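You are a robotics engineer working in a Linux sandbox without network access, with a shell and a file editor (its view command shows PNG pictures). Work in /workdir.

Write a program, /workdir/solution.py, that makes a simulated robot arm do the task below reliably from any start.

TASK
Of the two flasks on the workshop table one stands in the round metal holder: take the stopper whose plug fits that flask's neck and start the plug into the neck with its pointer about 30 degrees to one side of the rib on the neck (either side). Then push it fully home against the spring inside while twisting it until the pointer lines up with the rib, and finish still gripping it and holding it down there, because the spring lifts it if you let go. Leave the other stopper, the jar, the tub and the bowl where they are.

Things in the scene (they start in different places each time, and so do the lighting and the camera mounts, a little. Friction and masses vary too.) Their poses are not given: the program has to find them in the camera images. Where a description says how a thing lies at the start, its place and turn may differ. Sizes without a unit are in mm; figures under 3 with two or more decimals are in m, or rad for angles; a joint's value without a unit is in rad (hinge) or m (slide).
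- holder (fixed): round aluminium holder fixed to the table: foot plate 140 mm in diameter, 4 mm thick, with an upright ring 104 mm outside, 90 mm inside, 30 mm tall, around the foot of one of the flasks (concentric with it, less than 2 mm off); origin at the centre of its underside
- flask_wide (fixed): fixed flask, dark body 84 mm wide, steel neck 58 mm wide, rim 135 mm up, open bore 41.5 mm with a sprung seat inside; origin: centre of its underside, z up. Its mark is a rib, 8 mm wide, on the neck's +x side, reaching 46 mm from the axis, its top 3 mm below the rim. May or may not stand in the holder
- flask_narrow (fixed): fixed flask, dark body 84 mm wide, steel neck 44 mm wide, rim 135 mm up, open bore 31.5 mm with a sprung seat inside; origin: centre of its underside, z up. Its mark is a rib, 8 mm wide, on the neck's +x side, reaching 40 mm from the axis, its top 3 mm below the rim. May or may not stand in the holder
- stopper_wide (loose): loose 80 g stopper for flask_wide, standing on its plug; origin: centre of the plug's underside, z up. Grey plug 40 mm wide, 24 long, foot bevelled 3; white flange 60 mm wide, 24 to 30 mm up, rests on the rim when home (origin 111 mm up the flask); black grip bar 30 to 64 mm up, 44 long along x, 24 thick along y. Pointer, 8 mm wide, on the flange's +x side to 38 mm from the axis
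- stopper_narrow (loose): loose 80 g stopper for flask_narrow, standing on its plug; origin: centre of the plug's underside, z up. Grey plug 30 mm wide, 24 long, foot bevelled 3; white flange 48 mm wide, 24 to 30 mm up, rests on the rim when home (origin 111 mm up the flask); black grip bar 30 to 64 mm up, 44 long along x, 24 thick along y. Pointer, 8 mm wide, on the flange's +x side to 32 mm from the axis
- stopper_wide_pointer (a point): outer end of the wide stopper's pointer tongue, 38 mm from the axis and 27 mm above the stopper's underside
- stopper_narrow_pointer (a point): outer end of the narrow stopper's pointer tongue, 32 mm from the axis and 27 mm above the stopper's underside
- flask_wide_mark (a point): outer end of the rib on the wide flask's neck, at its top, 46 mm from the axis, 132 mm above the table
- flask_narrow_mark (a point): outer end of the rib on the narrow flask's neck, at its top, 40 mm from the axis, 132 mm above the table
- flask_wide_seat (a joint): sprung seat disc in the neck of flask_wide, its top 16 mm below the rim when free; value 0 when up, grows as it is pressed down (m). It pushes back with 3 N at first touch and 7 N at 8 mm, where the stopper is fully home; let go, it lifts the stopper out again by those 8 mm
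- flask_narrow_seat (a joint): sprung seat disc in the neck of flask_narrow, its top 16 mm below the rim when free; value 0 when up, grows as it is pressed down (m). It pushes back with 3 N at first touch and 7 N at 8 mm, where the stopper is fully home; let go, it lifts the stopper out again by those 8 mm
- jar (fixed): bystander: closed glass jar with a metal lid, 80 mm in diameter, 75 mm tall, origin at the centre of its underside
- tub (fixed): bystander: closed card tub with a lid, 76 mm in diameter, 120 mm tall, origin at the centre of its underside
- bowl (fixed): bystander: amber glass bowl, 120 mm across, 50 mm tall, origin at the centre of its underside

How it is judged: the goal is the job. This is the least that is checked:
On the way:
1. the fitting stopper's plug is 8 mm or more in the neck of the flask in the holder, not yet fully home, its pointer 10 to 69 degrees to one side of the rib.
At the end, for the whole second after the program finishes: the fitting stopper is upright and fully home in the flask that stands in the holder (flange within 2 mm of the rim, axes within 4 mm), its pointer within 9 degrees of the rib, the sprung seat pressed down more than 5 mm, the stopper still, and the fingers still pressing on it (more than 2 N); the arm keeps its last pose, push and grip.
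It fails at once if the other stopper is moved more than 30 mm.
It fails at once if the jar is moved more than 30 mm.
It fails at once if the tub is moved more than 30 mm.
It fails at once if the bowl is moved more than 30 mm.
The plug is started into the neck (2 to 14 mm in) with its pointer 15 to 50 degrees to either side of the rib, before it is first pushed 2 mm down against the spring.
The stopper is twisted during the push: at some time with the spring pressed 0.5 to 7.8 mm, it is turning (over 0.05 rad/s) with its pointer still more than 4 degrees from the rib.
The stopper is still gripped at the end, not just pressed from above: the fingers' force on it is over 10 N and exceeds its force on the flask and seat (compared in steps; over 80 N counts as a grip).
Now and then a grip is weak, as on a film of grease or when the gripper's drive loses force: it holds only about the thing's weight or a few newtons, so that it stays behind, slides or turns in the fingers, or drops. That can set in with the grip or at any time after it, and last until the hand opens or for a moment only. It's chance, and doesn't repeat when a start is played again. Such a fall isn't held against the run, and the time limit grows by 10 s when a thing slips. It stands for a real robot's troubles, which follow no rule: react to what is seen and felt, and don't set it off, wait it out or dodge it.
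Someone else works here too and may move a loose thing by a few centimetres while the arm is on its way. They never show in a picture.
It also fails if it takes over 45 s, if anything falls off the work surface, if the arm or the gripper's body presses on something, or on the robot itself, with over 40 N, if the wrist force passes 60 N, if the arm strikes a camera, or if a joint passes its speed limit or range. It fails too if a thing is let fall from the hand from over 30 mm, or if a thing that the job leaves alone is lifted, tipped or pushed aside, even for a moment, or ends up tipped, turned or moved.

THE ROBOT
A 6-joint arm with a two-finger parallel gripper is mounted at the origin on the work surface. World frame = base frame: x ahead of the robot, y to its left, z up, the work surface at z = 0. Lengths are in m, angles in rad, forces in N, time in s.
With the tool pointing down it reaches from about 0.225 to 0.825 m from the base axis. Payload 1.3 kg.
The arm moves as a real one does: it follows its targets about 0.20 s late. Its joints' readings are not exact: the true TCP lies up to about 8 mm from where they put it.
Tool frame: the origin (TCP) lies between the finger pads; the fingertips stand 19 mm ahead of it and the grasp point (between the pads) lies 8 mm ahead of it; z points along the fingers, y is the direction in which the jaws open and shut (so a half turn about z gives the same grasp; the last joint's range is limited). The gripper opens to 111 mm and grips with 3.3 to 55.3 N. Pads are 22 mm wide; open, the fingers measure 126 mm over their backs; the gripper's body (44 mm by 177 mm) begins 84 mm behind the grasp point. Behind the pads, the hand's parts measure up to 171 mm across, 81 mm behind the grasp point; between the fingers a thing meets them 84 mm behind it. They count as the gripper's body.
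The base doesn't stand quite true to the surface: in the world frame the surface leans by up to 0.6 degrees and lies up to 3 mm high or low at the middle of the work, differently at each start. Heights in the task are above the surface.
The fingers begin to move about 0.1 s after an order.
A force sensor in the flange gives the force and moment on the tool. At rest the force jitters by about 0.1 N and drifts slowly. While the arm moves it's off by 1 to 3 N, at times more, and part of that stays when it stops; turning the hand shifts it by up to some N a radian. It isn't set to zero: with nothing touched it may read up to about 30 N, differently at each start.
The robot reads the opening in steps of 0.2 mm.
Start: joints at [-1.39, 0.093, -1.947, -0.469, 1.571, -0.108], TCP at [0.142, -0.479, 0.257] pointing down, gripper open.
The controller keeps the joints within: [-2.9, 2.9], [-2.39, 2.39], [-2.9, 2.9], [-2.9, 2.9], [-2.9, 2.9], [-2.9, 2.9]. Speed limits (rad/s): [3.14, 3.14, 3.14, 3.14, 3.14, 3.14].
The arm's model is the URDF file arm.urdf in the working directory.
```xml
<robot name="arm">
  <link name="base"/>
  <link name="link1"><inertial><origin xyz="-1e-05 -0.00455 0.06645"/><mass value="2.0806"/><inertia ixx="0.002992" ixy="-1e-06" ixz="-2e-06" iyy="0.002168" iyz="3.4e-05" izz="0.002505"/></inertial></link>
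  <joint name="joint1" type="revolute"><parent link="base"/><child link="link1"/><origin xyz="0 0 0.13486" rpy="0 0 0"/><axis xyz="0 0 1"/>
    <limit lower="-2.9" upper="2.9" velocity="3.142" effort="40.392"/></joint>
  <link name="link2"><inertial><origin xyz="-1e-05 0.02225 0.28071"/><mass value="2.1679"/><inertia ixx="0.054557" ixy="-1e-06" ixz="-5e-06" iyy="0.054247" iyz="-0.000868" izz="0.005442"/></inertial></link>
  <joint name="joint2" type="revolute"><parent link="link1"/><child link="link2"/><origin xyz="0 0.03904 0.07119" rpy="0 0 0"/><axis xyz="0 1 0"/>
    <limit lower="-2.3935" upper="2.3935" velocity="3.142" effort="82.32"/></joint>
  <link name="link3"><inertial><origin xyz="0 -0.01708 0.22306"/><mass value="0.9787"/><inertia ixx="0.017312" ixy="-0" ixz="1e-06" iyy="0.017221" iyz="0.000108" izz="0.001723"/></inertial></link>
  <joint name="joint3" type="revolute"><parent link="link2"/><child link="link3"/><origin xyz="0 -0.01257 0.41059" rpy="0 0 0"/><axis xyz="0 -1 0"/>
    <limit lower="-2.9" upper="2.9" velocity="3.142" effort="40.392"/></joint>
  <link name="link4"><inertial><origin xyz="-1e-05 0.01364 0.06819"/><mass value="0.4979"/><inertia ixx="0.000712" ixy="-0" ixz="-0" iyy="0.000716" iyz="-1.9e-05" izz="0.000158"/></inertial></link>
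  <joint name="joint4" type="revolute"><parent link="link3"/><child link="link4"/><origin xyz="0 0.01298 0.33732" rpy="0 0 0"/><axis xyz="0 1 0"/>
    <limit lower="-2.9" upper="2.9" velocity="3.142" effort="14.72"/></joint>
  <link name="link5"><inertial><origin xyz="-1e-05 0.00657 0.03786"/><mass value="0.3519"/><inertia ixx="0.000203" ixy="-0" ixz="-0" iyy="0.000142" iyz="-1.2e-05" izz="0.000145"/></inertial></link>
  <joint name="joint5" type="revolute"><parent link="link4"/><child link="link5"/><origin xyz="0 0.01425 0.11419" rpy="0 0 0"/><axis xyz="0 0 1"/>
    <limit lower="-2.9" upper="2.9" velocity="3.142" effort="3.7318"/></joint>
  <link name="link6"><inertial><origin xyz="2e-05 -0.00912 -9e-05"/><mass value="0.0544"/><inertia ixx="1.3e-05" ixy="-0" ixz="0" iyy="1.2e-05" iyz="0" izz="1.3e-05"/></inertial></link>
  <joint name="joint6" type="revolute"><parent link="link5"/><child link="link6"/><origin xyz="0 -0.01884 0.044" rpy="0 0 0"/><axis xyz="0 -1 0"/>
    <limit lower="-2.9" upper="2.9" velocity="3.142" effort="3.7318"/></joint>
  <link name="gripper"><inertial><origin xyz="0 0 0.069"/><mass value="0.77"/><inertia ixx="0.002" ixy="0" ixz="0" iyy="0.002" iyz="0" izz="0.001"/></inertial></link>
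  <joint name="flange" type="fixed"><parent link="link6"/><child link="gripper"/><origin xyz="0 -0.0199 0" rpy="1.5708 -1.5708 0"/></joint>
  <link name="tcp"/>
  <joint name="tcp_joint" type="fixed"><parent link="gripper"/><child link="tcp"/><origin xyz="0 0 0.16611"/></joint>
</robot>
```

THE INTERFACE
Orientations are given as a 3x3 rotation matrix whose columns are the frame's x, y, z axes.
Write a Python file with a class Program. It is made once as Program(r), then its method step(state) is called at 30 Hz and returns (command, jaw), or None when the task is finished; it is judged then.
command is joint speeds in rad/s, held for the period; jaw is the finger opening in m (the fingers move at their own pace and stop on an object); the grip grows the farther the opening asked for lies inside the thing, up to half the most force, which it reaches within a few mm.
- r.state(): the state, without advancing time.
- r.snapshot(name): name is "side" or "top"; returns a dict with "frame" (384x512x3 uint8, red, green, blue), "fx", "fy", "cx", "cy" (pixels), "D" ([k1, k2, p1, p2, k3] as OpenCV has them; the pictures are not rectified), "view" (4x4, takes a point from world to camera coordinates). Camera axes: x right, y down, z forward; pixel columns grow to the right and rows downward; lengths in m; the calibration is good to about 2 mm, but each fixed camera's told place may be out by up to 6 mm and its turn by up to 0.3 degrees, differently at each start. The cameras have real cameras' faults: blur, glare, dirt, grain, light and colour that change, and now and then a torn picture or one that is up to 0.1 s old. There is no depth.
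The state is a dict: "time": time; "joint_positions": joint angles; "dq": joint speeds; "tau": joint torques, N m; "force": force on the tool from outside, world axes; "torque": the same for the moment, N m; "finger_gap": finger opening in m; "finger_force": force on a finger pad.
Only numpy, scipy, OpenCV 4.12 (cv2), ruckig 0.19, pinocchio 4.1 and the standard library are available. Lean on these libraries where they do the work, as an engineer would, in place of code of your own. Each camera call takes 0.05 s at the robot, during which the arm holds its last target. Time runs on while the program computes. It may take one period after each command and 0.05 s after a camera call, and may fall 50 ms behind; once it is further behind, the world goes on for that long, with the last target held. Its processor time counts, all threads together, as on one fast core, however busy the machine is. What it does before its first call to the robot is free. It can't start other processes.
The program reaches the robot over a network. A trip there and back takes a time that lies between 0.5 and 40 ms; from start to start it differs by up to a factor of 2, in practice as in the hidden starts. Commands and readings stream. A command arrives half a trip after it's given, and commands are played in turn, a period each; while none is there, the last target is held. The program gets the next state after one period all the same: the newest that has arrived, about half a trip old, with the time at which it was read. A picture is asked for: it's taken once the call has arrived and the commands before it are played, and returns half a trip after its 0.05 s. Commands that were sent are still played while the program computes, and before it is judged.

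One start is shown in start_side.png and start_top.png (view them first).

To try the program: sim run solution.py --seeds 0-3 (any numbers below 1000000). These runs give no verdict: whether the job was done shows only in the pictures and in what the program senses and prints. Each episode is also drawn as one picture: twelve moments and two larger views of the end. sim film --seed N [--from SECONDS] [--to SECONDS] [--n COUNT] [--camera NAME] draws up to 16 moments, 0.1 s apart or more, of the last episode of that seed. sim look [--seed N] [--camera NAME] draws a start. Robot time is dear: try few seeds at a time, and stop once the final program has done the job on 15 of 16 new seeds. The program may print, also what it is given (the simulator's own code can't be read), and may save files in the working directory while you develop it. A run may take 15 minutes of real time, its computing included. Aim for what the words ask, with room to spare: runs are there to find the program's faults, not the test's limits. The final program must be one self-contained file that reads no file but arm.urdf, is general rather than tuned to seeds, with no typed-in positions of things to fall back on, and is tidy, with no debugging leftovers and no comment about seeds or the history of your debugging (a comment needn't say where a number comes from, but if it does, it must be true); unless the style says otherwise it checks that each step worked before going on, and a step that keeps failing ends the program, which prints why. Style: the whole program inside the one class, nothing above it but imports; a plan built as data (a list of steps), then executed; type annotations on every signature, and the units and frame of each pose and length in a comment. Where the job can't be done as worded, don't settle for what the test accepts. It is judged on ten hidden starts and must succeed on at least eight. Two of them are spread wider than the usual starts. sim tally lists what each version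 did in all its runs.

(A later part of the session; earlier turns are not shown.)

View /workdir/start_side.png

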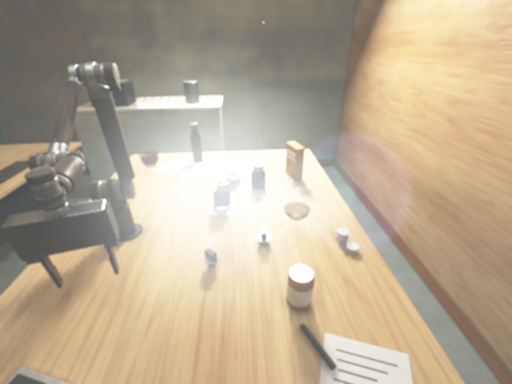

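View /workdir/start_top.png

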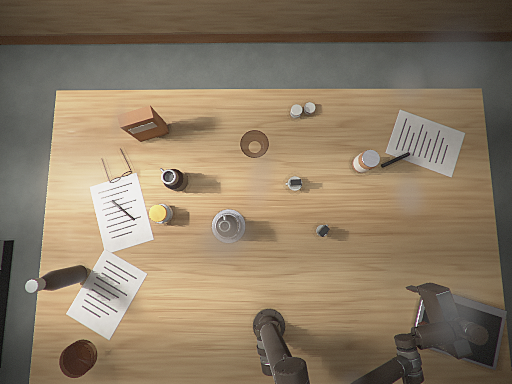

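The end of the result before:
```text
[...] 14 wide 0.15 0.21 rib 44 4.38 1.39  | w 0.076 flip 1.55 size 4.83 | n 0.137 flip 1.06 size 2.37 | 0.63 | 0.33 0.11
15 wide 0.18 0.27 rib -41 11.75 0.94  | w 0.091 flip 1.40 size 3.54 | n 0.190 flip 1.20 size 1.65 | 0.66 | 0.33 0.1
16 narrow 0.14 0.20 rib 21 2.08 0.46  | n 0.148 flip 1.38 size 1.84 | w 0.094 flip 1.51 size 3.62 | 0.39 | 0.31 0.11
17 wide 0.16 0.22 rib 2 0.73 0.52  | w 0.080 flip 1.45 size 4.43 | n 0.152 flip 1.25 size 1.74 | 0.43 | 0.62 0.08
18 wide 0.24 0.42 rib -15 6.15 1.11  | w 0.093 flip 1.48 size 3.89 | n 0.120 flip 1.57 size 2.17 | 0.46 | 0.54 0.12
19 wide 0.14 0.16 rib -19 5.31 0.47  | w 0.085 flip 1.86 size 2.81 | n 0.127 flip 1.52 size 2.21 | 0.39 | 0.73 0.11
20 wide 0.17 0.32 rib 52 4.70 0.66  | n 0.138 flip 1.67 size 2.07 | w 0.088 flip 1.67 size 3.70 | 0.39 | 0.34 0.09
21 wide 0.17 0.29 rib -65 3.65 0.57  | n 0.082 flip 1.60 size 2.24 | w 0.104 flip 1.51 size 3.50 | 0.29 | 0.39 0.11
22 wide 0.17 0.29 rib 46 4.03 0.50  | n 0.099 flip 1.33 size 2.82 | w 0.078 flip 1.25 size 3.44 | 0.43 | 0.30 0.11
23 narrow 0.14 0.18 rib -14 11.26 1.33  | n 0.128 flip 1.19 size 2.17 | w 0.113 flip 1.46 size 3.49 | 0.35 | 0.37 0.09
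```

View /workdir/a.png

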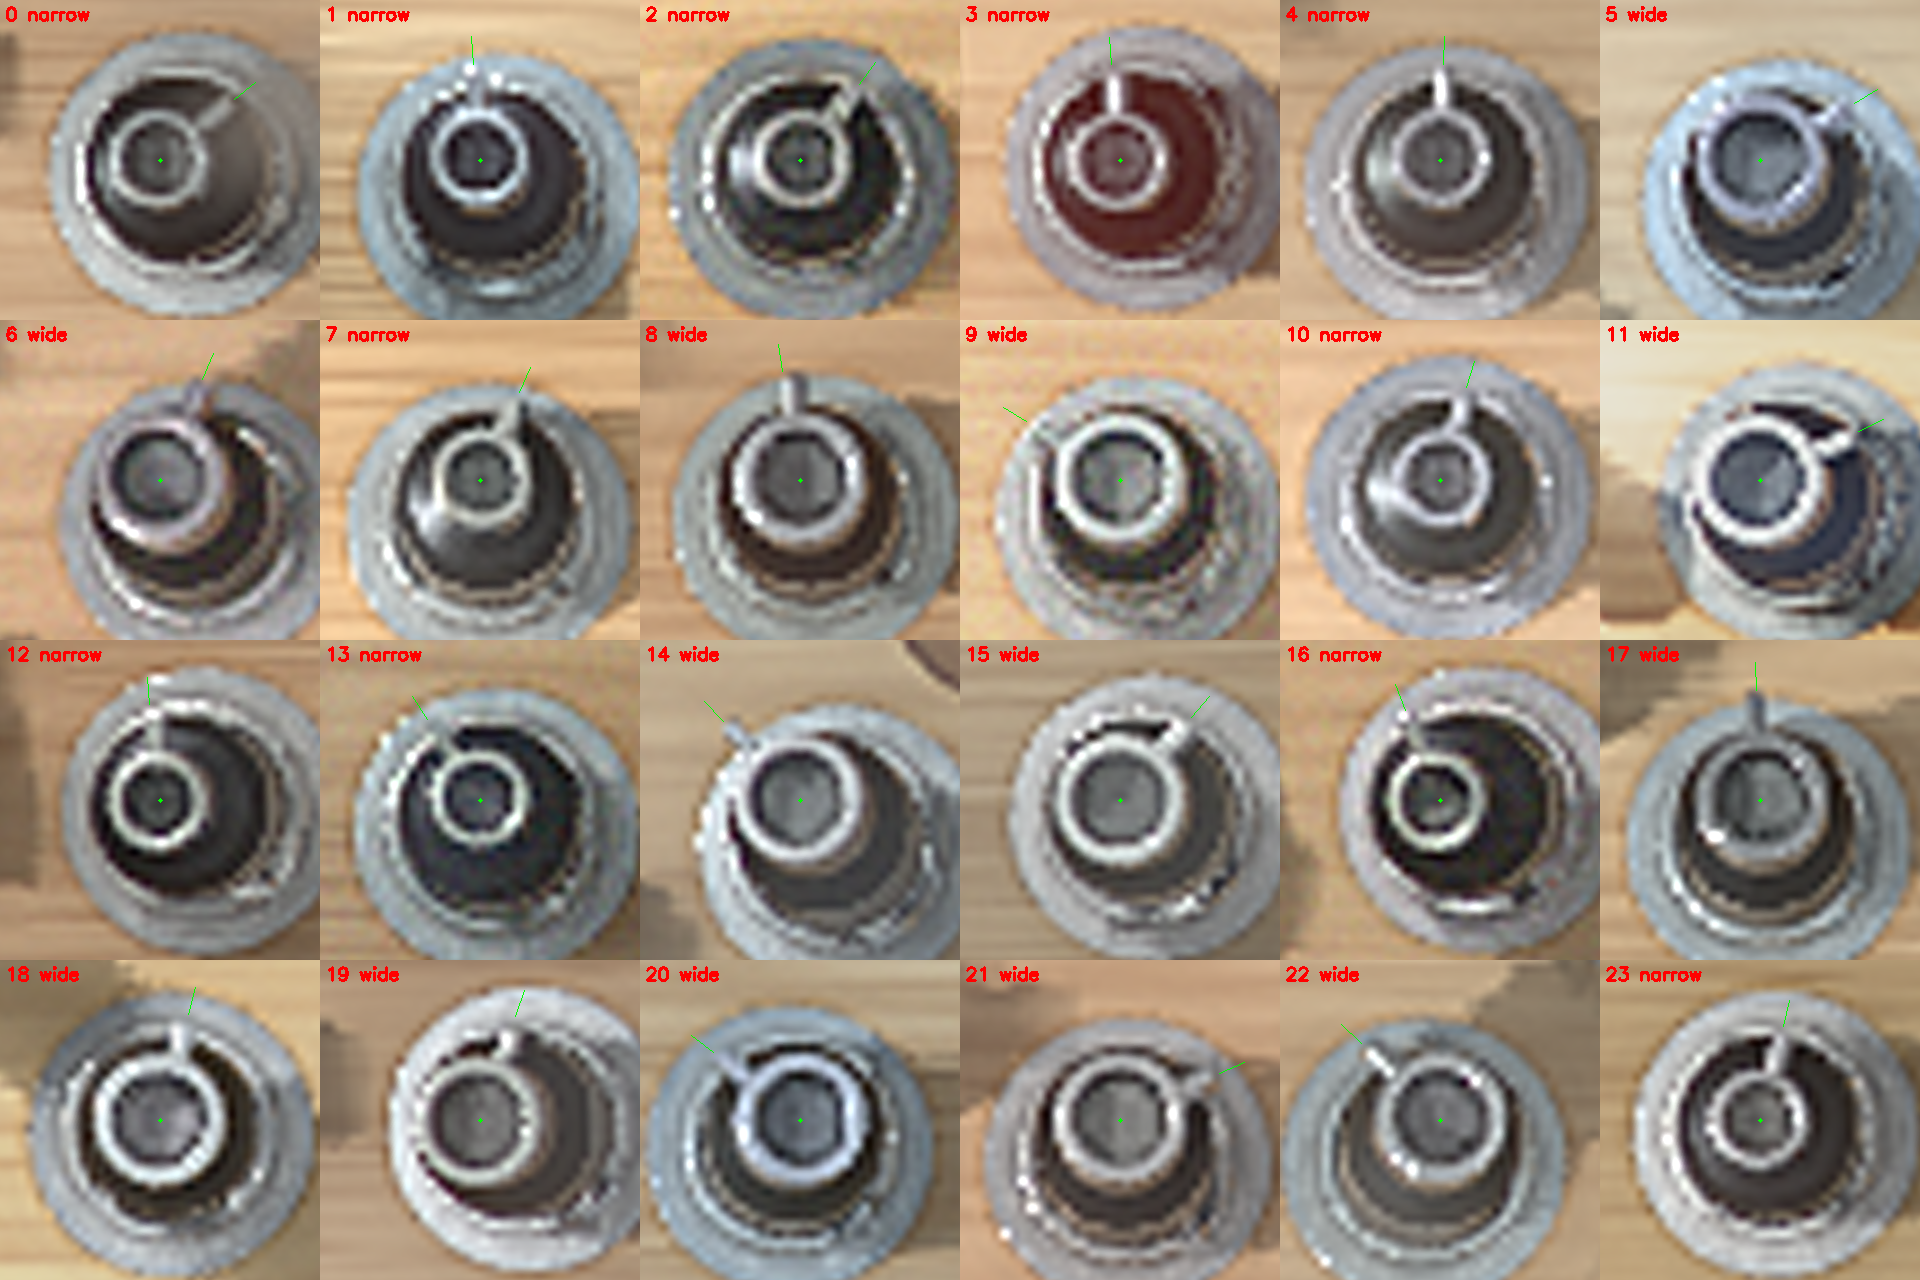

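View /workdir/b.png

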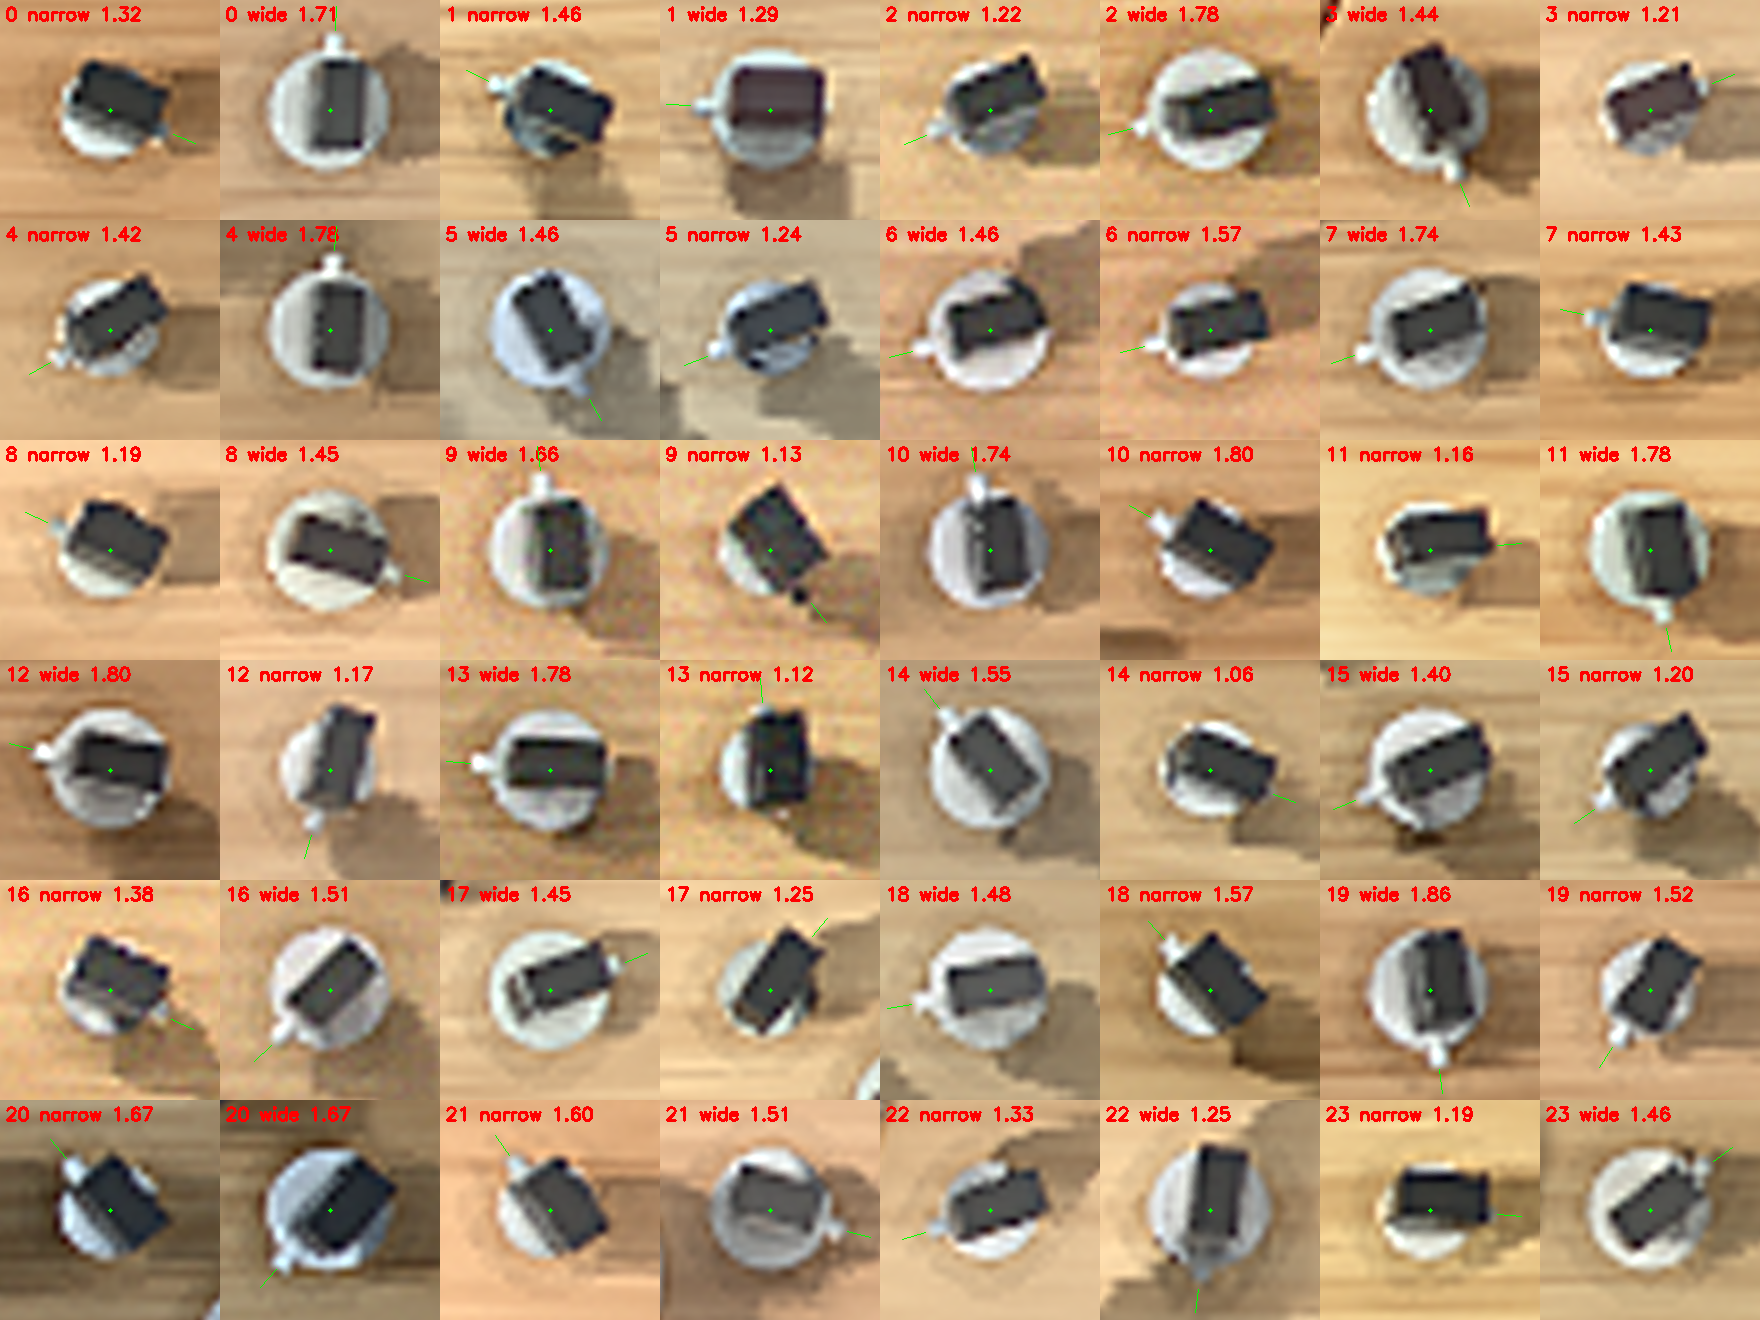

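```bash
cd /workdir; cat > solution.py <<'E'
from typing import Any, Callable, Generator, Optional

import cv2
import numpy as np
import pinocchio as pin
import ruckig
from scipy.optimize import least_squares


class Program:
    """Fits the matching stopper into the flask in the holder, twists it home and holds it.

    Units: m, rad, s, N. Everything is in the world (base) frame unless a comment says
    otherwise. A "pose" is [x, y, z, yaw] of the TCP with the tool pointing down, yaw being
    the heading of the tool's x axis. A horizontal point or vector is a complex x + iy.
    """

    class Failure(Exception):
        """A step's check did not pass."""

    # A running action yields joint speeds (rad/s) once per period and may return a result.
    Action = Generator[np.ndarray, None, Any]
    # Pixels of the top picture: where each ray meets z = 0 (m, world), its horizontal
    # travel per m of height, and its [brightness, blueness] relative to the table.
    Patch = tuple[np.ndarray, np.ndarray, np.ndarray]

    DT = 1 / 30  # s
    # Radii and reaches from the axis of the stopper or flask, m.
    SIZES = {
        "wide": dict(flange=0.030, pointer=0.038, neck=0.029, bore=0.02075, rib=0.046),
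        "narrow": dict(flange=0.024, pointer=0.032, neck=0.022, bore=0.01575, rib=0.040),
    }
    RIM = 0.135  # m above the table
    TIP = 0.019  # m, fingertips ahead of the TCP along the tool's z
    TRAVEL_Z = 0.22  # m, world height of the TCP at which the hand clears everything
    MAP_CELL = 0.003  # m, cell of the top-down search map
    MAP_X = np.arange(0.15, 0.90, MAP_CELL)  # m, world: the table within the arm's reach
    MAP_Y = np.arange(-0.65, 0.65, MAP_CELL)  # m, world

    def __init__(self, r: Any) -> None:
        cv2.setNumThreads(1)
        self.r = r
        self.model = pin.buildModelFromUrdf("arm.urdf")
        self.data = self.model.createData()
        self.tcp = self.model.getFrameId("tcp")
        self.state = r.state()
        self.q = np.array(self.state["joint_positions"])  # joint targets, rad
        self.target = self._pose()  # commanded pose
        self.jaw = 0.111
        self.camera = None
        self.run = self._execute()

    def step(self, state: dict) -> Optional[tuple[np.ndarray, float]]:
        self.state = state
        speeds = next(self.run, None)
        return None if speeds is None else (speeds, self.jaw)

    # ------------------------------------------------------------------ motion

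    def _pose(self) -> np.ndarray:
        """The pose according to the joint readings."""
        pin.framesForwardKinematics(self.model, self.data, np.array(self.state["joint_positions"]))
        tool = self.data.oMf[self.tcp]
        return np.r_[tool.translation, np.arctan2(tool.rotation[1, 0], tool.rotation[0, 0])]

    def _command(self, pose: np.ndarray) -> np.ndarray:
        """Joint speeds (rad/s) that take the target to a nearby pose in one period."""
        rotation = pin.rpy.rpyToMatrix(np.pi, 0.0, pose[3])
        q = self.q.copy()
        for _ in range(3):
            jacobian = pin.computeFrameJacobian(
                self.model, self.data, q, self.tcp, pin.LOCAL_WORLD_ALIGNED)
            tool = pin.updateFramePlacement(self.model, self.data, self.tcp)
            error = np.r_[pose[:3] - tool.translation, pin.log3(rotation @ tool.rotation.T)]
            q += np.linalg.solve(jacobian.T @ jacobian + 1e-5 * np.eye(6), jacobian.T @ error)
        limit = self.model.upperPositionLimit - 0.03
        speeds = (np.clip(q, -limit, limit) - self.q) / self.DT
        speeds /= max(1.0, np.max(np.abs(speeds) / (0.8 * self.model.velocityLimit)))
        self.q += speeds * self.DT
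        self.target = np.array(pose, float)
        return speeds

    def _move(self, goal: np.ndarray, speed: float = 0.45) -> Action:
        """Straight, jerk-limited move of the target to a pose; speed in m/s."""
        request = ruckig.InputParameter(4)
        request.current_position = self.target.tolist()
        request.target_position = [float(value) for value in goal]
        request.max_velocity = [speed] * 3 + [1.8]
        request.max_acceleration = [1.0] * 3 + [6.0]
        request.max_jerk = [8.0] * 3 + [40.0]
        request.synchronization = ruckig.Synchronization.Phase
        path = ruckig.Trajectory(4)
        ruckig.Ruckig(4).calculate(request, path)
        for t in np.arange(self.DT, path.duration + self.DT, self.DT):
            yield self._command(np.array(path.at_time(min(t, path.duration))[0]))

    def _wait(self, seconds: float) -> Action:
        for _ in range(round(seconds / self.DT)):
            yield self._command(self.target)

    # ------------------------------------------------------------------ vision

    def _photograph(self, count: int) -> np.ndarray:
        """Top picture, averaged over several frames without each pixel's extremes."""
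        shots = [self.r.snapshot("top") for _ in range(count)]
        frames = np.array([shot["frame"] for shot in shots], np.float32)
        if self.camera is None:
            self._calibrate(shots[0])
        return (frames.sum(0) - frames.max(0) - frames.min(0)) / (count - 2)

    def _calibrate(self, shot: dict) -> None:
        """Stores the top camera's pixel rays and its lookups for the search map."""
        view = np.array(shot["view"])
        matrix = np.array([[shot["fx"], 0, shot["cx"]], [0, shot["fy"], shot["cy"]], [0, 0, 1]])
        distortion = np.array(shot["D"], float)
        rows, columns = shot["frame"].shape[:2]
        pixels = np.mgrid[:rows, :columns][::-1].reshape(2, -1).T.astype(np.float32)
        ideal = cv2.undistortPoints(pixels[:, None], matrix, distortion)[:, 0]
        rays = np.c_[ideal, np.ones(len(ideal))] @ view[:3, :3]
        eye = np.linalg.inv(view)[:3, 3]  # m, world
        slope = (rays[:, 0] + 1j * rays[:, 1]) / rays[:, 2]

        def lookup(z: float) -> tuple[np.ndarray, np.ndarray]:
            """Pixel coordinates of the map's cells on the plane z m above the table."""
            cell_to_world = np.array([[0, self.MAP_CELL, self.MAP_X[0]],
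                                      [self.MAP_CELL, 0, self.MAP_Y[0]], [0, 0, z], [0, 0, 1]])
            return cv2.initUndistortRectifyMap(
                matrix, distortion, np.linalg.inv(view[:3] @ cell_to_world), np.eye(3),
                (len(self.MAP_Y), len(self.MAP_X)), cv2.CV_32FC1)

        self.camera = dict(foot=complex(*eye[:2]) - slope * eye[2], slope=slope, lookup=lookup)

    def _ring_means(self, channel: np.ndarray, z: float, inner: float, outer: float,
                    sectors: int = 1) -> np.ndarray:
        """For each map cell, the channel's mean in each sector of a ring about it.

        The ring lies z m above the table, between the radii inner and outer (m).
        """
        plane = cv2.remap(channel, *self.camera["lookup"](z), cv2.INTER_LINEAR,
                          borderMode=cv2.BORDER_REPLICATE)
        half = int(outer / self.MAP_CELL) + 1
        x, y = np.mgrid[-half:half + 1, -half:half + 1] * self.MAP_CELL
        ring = (np.hypot(x, y) >= inner) & (np.hypot(x, y) <= outer)
        sector = (np.arctan2(y, x) / (2 * np.pi) % 1 * sectors).astype(int)
        kernels = [(ring & (sector == i)).astype(np.float32) for i in range(sectors)]
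        return np.array([cv2.filter2D(plane, -1, kernel / kernel.sum()) for kernel in kernels])

    def _peaks(self, score: np.ndarray, count: int) -> list[complex]:
        """The best separate places (m, world) on a score map."""
        places = []
        for _ in range(count):
            column, row = cv2.minMaxLoc(score)[3]
            places.append(complex(self.MAP_X[row], self.MAP_Y[column]))
            cv2.circle(score, (column, row), round(0.045 / self.MAP_CELL), -1.0, cv2.FILLED)
        return places

    def _patch(self, picture: np.ndarray, centre: complex, z: float, radius: float,
               table_radius: float) -> Patch:
        """The pixels within radius (m) of a place (m, world) z m above the table.

        The table's colour is sampled just outside table_radius (m).
        """
        foot, slope = self.camera["foot"], self.camera["slope"]
        distance = np.abs(foot + slope * z - centre)
        colours = cv2.GaussianBlur(picture, (0, 0), 0.5).reshape(-1, 3)
        table = np.median(colours[np.abs(distance - table_radius - 0.01) < 0.01], axis=0)
        inside = distance < radius
        rgb = colours[inside] / np.maximum(table, 1.0)
        return foot[inside], slope[inside], np.c_[rgb.mean(1), 1.5 * (rgb[:, 2] - rgb[:, 0])]

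    @staticmethod
    def _cover(distance: np.ndarray) -> np.ndarray:
        """Share of a blurred pixel covered by a shape, given its signed distance (m)."""
        return 0.5 - 0.5 * np.tanh(distance / 0.0025)

    @staticmethod
    def _box(points: np.ndarray, half_x: float, half_y: float) -> np.ndarray:
        """Signed distance (m) from a rectangle, of points (m) in the rectangle's frame."""
        return np.maximum(np.abs(points.real) - half_x, np.abs(points.imag) - half_y)

    def _paint(self, layers: list[tuple[np.ndarray, bool]], seen: np.ndarray,
               points: np.ndarray) -> tuple[np.ndarray, np.ndarray]:
        """Fits colours to stacked shapes on the table; returns the residual and the colours.

        Each layer, topmost first, is a signed distance (m) and whether its colour may shade
        linearly over the points (m, the thing's frame).
        """
        free = np.ones(len(seen))
        flat, shaded = [], []
        for distance, shades in layers:
            flat.append(self._cover(distance) * free)
            free = free - flat[-1]
            if shades:
                shaded.append(flat[-1])
        ramps = [20 * axis * part for part in shaded + [free] for axis in (points.real, points.imag)]
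        design = np.column_stack(flat + [free] + ramps)
        normal = design.T @ design + 1e-3 * np.eye(design.shape[1])
        colours = np.linalg.solve(normal, design.T @ seen)
        return seen - design @ colours, colours

    def _paint_stopper(self, place: np.ndarray, patch: Patch,
                       size: dict) -> tuple[np.ndarray, np.ndarray]:
        """Explains a patch by an upright stopper at [x, y, pointer heading] (m, rad, world)."""
        foot, slope, seen = patch
        heights = np.array([0.028, 0.030, 0.041, 0.053, 0.064])  # m: flange, then up the bar
        cuts = (foot + slope * heights[:, None] - complex(*place[:2])) * np.exp(-1j * place[2])
        bar = self._box(cuts[1:], 0.022, 0.012)
        pointer = self._box(cuts[0] - size["pointer"] / 2, size["pointer"] / 2, 0.004)
        flange = np.minimum(np.abs(cuts[0]) - size["flange"], pointer)
        return self._paint([(bar[-1], False), (bar.min(0), False), (flange, True)], seen, cuts[0])

    def _paint_flask(self, place: np.ndarray, patch: Patch,
                     size: dict) -> tuple[np.ndarray, np.ndarray]:
        """Explains a patch by a flask in the holder at [x, y] (m, world)."""
        foot, slope, seen = patch
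        foot = foot - complex(*place)

        def cylinder(radius: float, *heights: float) -> np.ndarray:
            """Signed distance (m) from the outline of discs at these heights (m)."""
            return np.min([np.abs(foot + slope * z) for z in heights], axis=0) - radius

        return self._paint([(cylinder(size["bore"], self.RIM), False),
                            (cylinder(size["neck"], self.RIM), True),
                            (cylinder(size["neck"], 0.100, 0.118, self.RIM), False),
                            (cylinder(0.042, 0.030, 0.060, 0.088), True),
                            (cylinder(0.045, 0.030), False),
                            (cylinder(0.052, 0.030), True),
                            (cylinder(0.070, 0.004), True)], seen, foot)

    @staticmethod
    def _fit(paint: Callable, start: list[float], patch: Patch,
             size: dict) -> tuple[float, np.ndarray]:
        """Refines a place (m, rad, world); returns the unexplained share of the patch and it."""
        result = least_squares(lambda place: paint(place, patch, size)[0].ravel(), start,
                               x_scale=[0.001, 0.001, 0.05][:len(start)], method="lm",
                               ftol=1e-3, max_nfev=60)
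        return 2 * result.cost / (np.sum((patch[2] - patch[2].mean(0)) ** 2) + 1e-9), result.x

    def _find_flask(self, picture: np.ndarray) -> tuple[str, complex, np.ndarray]:
        """Size, axis (m, world) and rib scores of the flask in the holder."""
        logs = np.log(picture + 8)
        warmth, light = logs[..., 0] - logs[..., 2], logs.mean(2)
        edge = (self._ring_means(warmth, 0.004, 0.074, 0.084, 12)
                - self._ring_means(warmth, 0.004, 0.056, 0.066, 12))
        dark = self._ring_means(light, 0.09, 0.055, 0.085) - self._ring_means(light, 0.09, 0, 0.04)
        score = np.sort(edge, axis=0)[1:6].mean(0).clip(0) * np.sqrt(dark[0].clip(0))
        centre = self._peaks(score, 1)[0]
        whole = self._patch(picture, centre, self.RIM, 0.060, 0.09)
        mouth = self._patch(picture, centre, self.RIM, 0.032, 0.09)
        fits = []
        for name, size in self.SIZES.items():
            misfit, place = self._fit(self._paint_flask, [centre.real, centre.imag], whole, size)
            fits.append((np.sum(self._paint_flask(place, mouth, size)[0] ** 2), misfit, name, place))
        self.dbg = [(round(f[0],2), round(f[1],2)) for f in fits]
        _, misfit, name, place = min(fits, key=lambda fit: fit[0] * fit[1])
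        if misfit > 0.5:
            raise self.Failure("no flask in a holder is to be seen")
        return name, complex(*place), self._rib_scores(place, whole, self.SIZES[name])

    def _rib_scores(self, place: np.ndarray, patch: Patch, size: dict) -> np.ndarray:
        """How much a rib improves the flask's fit, for each whole degree of world heading."""
        foot, slope, seen = patch
        residual, colours = self._paint_flask(place, patch, size)
        bare, steel, prior = seen - residual, colours[1], 8.0
        points = foot + slope * 0.132 - complex(*place)  # m from the axis, at the rib's top
        turned = points * np.exp(-1j * np.radians(np.arange(360)))[:, None]
        rib = self._cover(self._box(turned - size["rib"] / 2, size["rib"] / 2, 0.004))
        rib *= self._cover(size["neck"] - np.abs(points))
        colour = ((rib @ residual + rib ** 2 @ bare + prior * steel)
                  / (np.sum(rib ** 2, axis=1, keepdims=True) + prior))
        cost = np.sum((residual - rib[..., None] * (colour[:, None] - bare)) ** 2, axis=(1, 2))
        cost += prior * np.sum((colour - steel) ** 2, axis=1)
        return (np.roll(cost, 16) + np.roll(cost, -16)) / 2 - cost

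    def _find_stoppers(self, picture: np.ndarray) -> dict[str, np.ndarray]:
        """[x, y, pointer heading] (m, rad, world) of the upright stoppers, by size."""
        logs = np.log(picture + 8)
        warmth, light = logs[..., 0] - logs[..., 2], logs.mean(2)
        edge = (self._ring_means(warmth, 0.035, 0.037, 0.046, 8)
                - self._ring_means(warmth, 0.035, 0.008, 0.024, 8))
        dark = (np.sort(self._ring_means(light, 0.055, 0.026, 0.040, 8), axis=0)[:5].mean(0)
                - self._ring_means(light, 0.055, 0, 0.012)[0])
        found = []
        for centre in self._peaks(np.sort(edge, axis=0)[:4].mean(0).clip(0) * dark.clip(0), 5):
            patch = self._patch(picture, centre, 0.035, 0.05, 0.05)
            fits = []
            for name, size in self.SIZES.items():
                starts = [np.array([centre.real, centre.imag, i * np.pi / 8]) for i in range(8)]
                costs = [np.sum(self._paint_stopper(s, patch, size)[0] ** 2) for s in starts]
                for flip in (0.0, np.pi):
                    start = list(starts[np.argmin(costs)] + [0, 0, flip])
                    fits.append((*self._fit(self._paint_stopper, start, patch, size), name))
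            found.append(min(fits, key=lambda fit: fit[0]))
        found.sort(key=lambda fit: -fit[0])
        self.dbg2 = [(round(f[0],2), f[2]) for f in found]
        return {name: place for misfit, place, name in found if misfit < 0.26}
E
cat > tv.py <<'E'
import pickle,numpy as np,time
from solution import Program
class R:
    def __init__(s,d): s.d=d; s.i=0
    def state(s): return s.d['st']
    def snapshot(s,c): s.i+=1; return s.d[c][s.i%8]
Program._execute=lambda s:None
for sd in range(24):
    p=Program(R(pickle.load(open(f'data/s{sd}.pkl','rb')))); t=time.process_time(); im=p._photograph(6); n,c,g=p._find_flask(im); t1=time.process_time(); S=p._find_stoppers(im); i=g.argmax()
    print(sd,n,np.round(c,3),i,round(np.roll(g,-i)[20:-20].max()/g[i],2),np.array(p.dbg).tolist(),[(float(a),b[0]) for a,b in p.dbg2],round(t1-t,2),round(time.process_time()-t1,2))
E
python3 tv.py
cat > exp_tail.py <<'E'

import pickle
Base=Program
class Program(Base):
    def step(s,st):
        o=Base.step(s,st)
        s.log.append(np.r_[st['time'],s.target,s._pose(),st['force'],st['torque'],s.jaw,st['finger_gap'],st['finger_force'],s.q,st['joint_positions']])
        if o is None: np.save('log_%d.npy'%(s.c.real*1000),s.log)
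        return o
    def _execute(s):
        s.log=[]
        n,c,g=s._find_flask(s._photograph(6)); rib=np.radians((g.argmax()+180)%360-180); s.c=c; R=s.SIZES[n]['neck']; print(n,c,rib)
        yield from s._move([c.real,c.imag,.2,rib-.52]); yield from s._wait(.8)
        for y in (-.52,.52,0):
            s.jaw=2*R+.04
            yield from s._wait(.3)
            yield from s._move([c.real,c.imag,.135,rib+y]); yield from s._wait(.8)
            f0=s.state['force'].copy()
            while np.linalg.norm(s.state['force']-f0)<1.5 and s.jaw>2*R-.003:
                s.jaw-=.025/30; yield from s._wait(s.DT)
            yield from s._wait(.5)
        s.jaw=.1; yield from s._wait(.3)
        yield from s._move([c.real,c.imag,.18,rib]); s.jaw=2*R-.014; yield from s._wait(1)
        f0=s.state['force'].copy()
        while s.state['force'][2]-f0[2]<4 and s.target[2]>.13: yield s._command(s.target-[0,0,.015/30,0])
        yield from s._wait(1); yield from s._move([c.real,c.imag,.2,rib]); yield from s._wait(.5)
E
cat solution.py exp_tail.py > exp.py; sim run exp.py --seeds 4-5; python3 -c "import matplotlib"
```

```text
0 narrow (0.439+0.176j) 309 0.4 [[11.92, 0.19], [6.37, 0.15]] [(0.46, 'n'), (0.38, 'w'), (0.35, 'w'), (0.11, 'n'), (0.09, 'w')] 0.54 0.23
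1 narrow (0.511+0.138j) 4 0.26 [[12.3, 0.19], [4.73, 0.14]] [(0.38, 'w'), (0.34, 'w'), (0.32, 'w'), (0.14, 'w'), (0.14, 'n')] 0.5 0.23
2 narrow (0.463+0.105j) 322 0.33 [[20.26, 0.35], [12.37, 0.27]] [(0.43, 'w'), (0.36, 'w'), (0.35, 'w'), (0.17, 'n'), (0.07, 'w')] 0.5 0.21
3 narrow (0.411+0.166j) 4 0.08 [[17.58, 0.22], [11.58, 0.19]] [(0.51, 'w'), (0.35, 'w'), (0.28, 'w'), (0.13, 'n'), (0.11, 'w')] 0.47 0.24
4 narrow (0.481+0.061j) 358 0.26 [[21.0, 0.28], [11.81, 0.23]] [(0.7, 'n'), (0.34, 'w'), (0.23, 'n'), (0.12, 'n'), (0.08, 'w')] 0.5 0.24
5 wide (0.552+0.165j) 301 0.29 [[5.52, 0.13], [6.22, 0.15]] [(0.57, 'w'), (0.43, 'w'), (0.32, 'w'), (0.16, 'n'), (0.1, 'w')] 0.51 0.23
6 wide (0.593+0.217j) 337 0.57 [[8.9, 0.17], [12.94, 0.24]] [(0.53, 'w'), (0.38, 'w'), (0.29, 'n'), (0.11, 'n'), (0.1, 'w')] 0.52 0.24
7 narrow (0.554+0.069j) 336 0.62 [[20.08, 0.27], [11.35, 0.2]] [(0.62, 'w'), (0.41, 'w'), (0.32, 'w'), (0.11, 'n'), (0.09, 'w')] 0.51 0.22
8 wide (0.553+0.124j) 10 0.34 [[8.19, 0.13], [16.86, 0.29]] [(0.58, 'w'), (0.38, 'n'), (0.32, 'n'), (0.12, 'n'), (0.1, 'w')] 0.49 0.21
9 wide (0.535+0.13j) 57 0.83 [[5.38, 0.16], [6.78, 0.26]] [(0.59, 'w'), (0.33, 'n'), (0.24, 'w'), (0.17, 'n'), (0.08, 'w')] 0.5 0.23
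10 narrow (0.482+0.076j) 344 0.36 [[21.6, 0.31], [12.23, 0.24]] [(0.46, 'n'), (0.31, 'w'), (0.29, 'w'), (0.1, 'n'), (0.09, 'w')] 0.5 0.21
11 wide (0.468+0.222j) 296 0.06 [[1.26, 0.21], [2.23, 0.28]] [(0.34, 'w'), (0.3, 'w'), (0.22, 'w'), (0.14, 'n'), (0.09, 'w')] 0.51 0.26
12 narrow (0.417+0.253j) 6 0.09 [[27.35, 0.25], [6.8, 0.14]] [(0.65, 'n'), (0.39, 'w'), (0.34, 'n'), (0.15, 'n'), (0.09, 'w')] 0.49 0.21
13 narrow (0.531+0.118j) 32 0.19 [[13.93, 0.2], [4.46, 0.13]] [(0.43, 'w'), (0.36, 'n'), (0.31, 'n'), (0.16, 'n'), (0.09, 'w')] 0.51 0.23
14 wide (0.595+0.232j) 44 0.32 [[9.85, 0.15], [11.75, 0.22]] [(0.63, 'w'), (0.32, 'n'), (0.25, 'w'), (0.14, 'n'), (0.08, 'w')] 0.5 0.22
15 wide (0.44+0.198j) 319 0.08 [[8.56, 0.18], [17.9, 0.27]] [(0.64, 'w'), (0.58, 'w'), (0.33, 'w'), (0.2, 'n'), (0.09, 'w')] 0.48 0.22
16 narrow (0.406+0.218j) 21 0.24 [[18.54, 0.2], [7.42, 0.14]] [(0.48, 'n'), (0.43, 'w'), (0.31, 'w'), (0.16, 'n'), (0.1, 'w')] 0.5 0.22
17 wide (0.584+0.097j) 2 0.72 [[7.87, 0.15], [10.11, 0.22]] [(0.63, 'w'), (0.44, 'w'), (0.23, 'n'), (0.15, 'n'), (0.08, 'w')] 0.51 0.21
18 wide (0.442+0.089j) 345 0.18 [[6.14, 0.23], [14.17, 0.41]] [(0.56, 'n'), (0.44, 'w'), (0.43, 'n'), (0.12, 'n'), (0.09, 'w')] 0.5 0.25
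19 wide (0.426+0.264j) 341 0.09 [[11.95, 0.14], [14.63, 0.16]] [(0.73, 'w'), (0.39, 'n'), (0.36, 'w'), (0.13, 'n'), (0.08, 'w')] 0.52 0.23
20 wide (0.515+0.014j) 52 0.15 [[5.84, 0.17], [10.54, 0.32]] [(0.6, 'w'), (0.4, 'n'), (0.35, 'w'), (0.14, 'n'), (0.09, 'w')] 0.5 0.22
21 wide (0.576+0.102j) 295 0.16 [[7.92, 0.18], [8.73, 0.29]] [(0.65, 'w'), (0.42, 'n'), (0.29, 'n'), (0.1, 'w'), (0.08, 'n')] 0.49 0.23
22 wide (0.543-0.029j) 46 0.13 [[5.16, 0.17], [9.28, 0.29]] [(0.44, 'w'), (0.31, 'n'), (0.29, 'w'), (0.1, 'n'), (0.08, 'w')] 0.51 0.23
23 narrow (0.446+0.129j) 345 0.12 [[25.28, 0.19], [13.94, 0.14]] [(0.37, 'w'), (0.36, 'w'), (0.33, 'w'), (0.13, 'n'), (0.12, 'w')] 0.49 0.22
seed 4: ran (22.25 s, 0.14 s of it while the program computed)
  peaks (forces smoothed over 0.04 s; joint_speed as a share of its limit): {'wrist_N': 18.72, 'joint_speed': 0.55}
  printed:
    narrow (0.4814791970822686+0.06055504945436251j) -0.03490658503988659
seed 5: ran (22.99 s, 0.15 s of it while the program computed)
  peaks (forces smoothed over 0.04 s; joint_speed as a share of its limit): {'wrist_N': 13.75, 'joint_speed': 0.55}
  printed:
    wide (0.55157005361011+0.1655000414901462j) -1.0297442586766545
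seed 4 drawn, picture: /workdir/pics/film_26_4.png
seed 5 drawn, picture: /workdir/pics/film_26_5.png
2 run
Traceback (most recent call last):
  File "<string>", line 1, in <module>
    import matplotlib
ModuleNotFoundError: No module named 'matplotlib'
```

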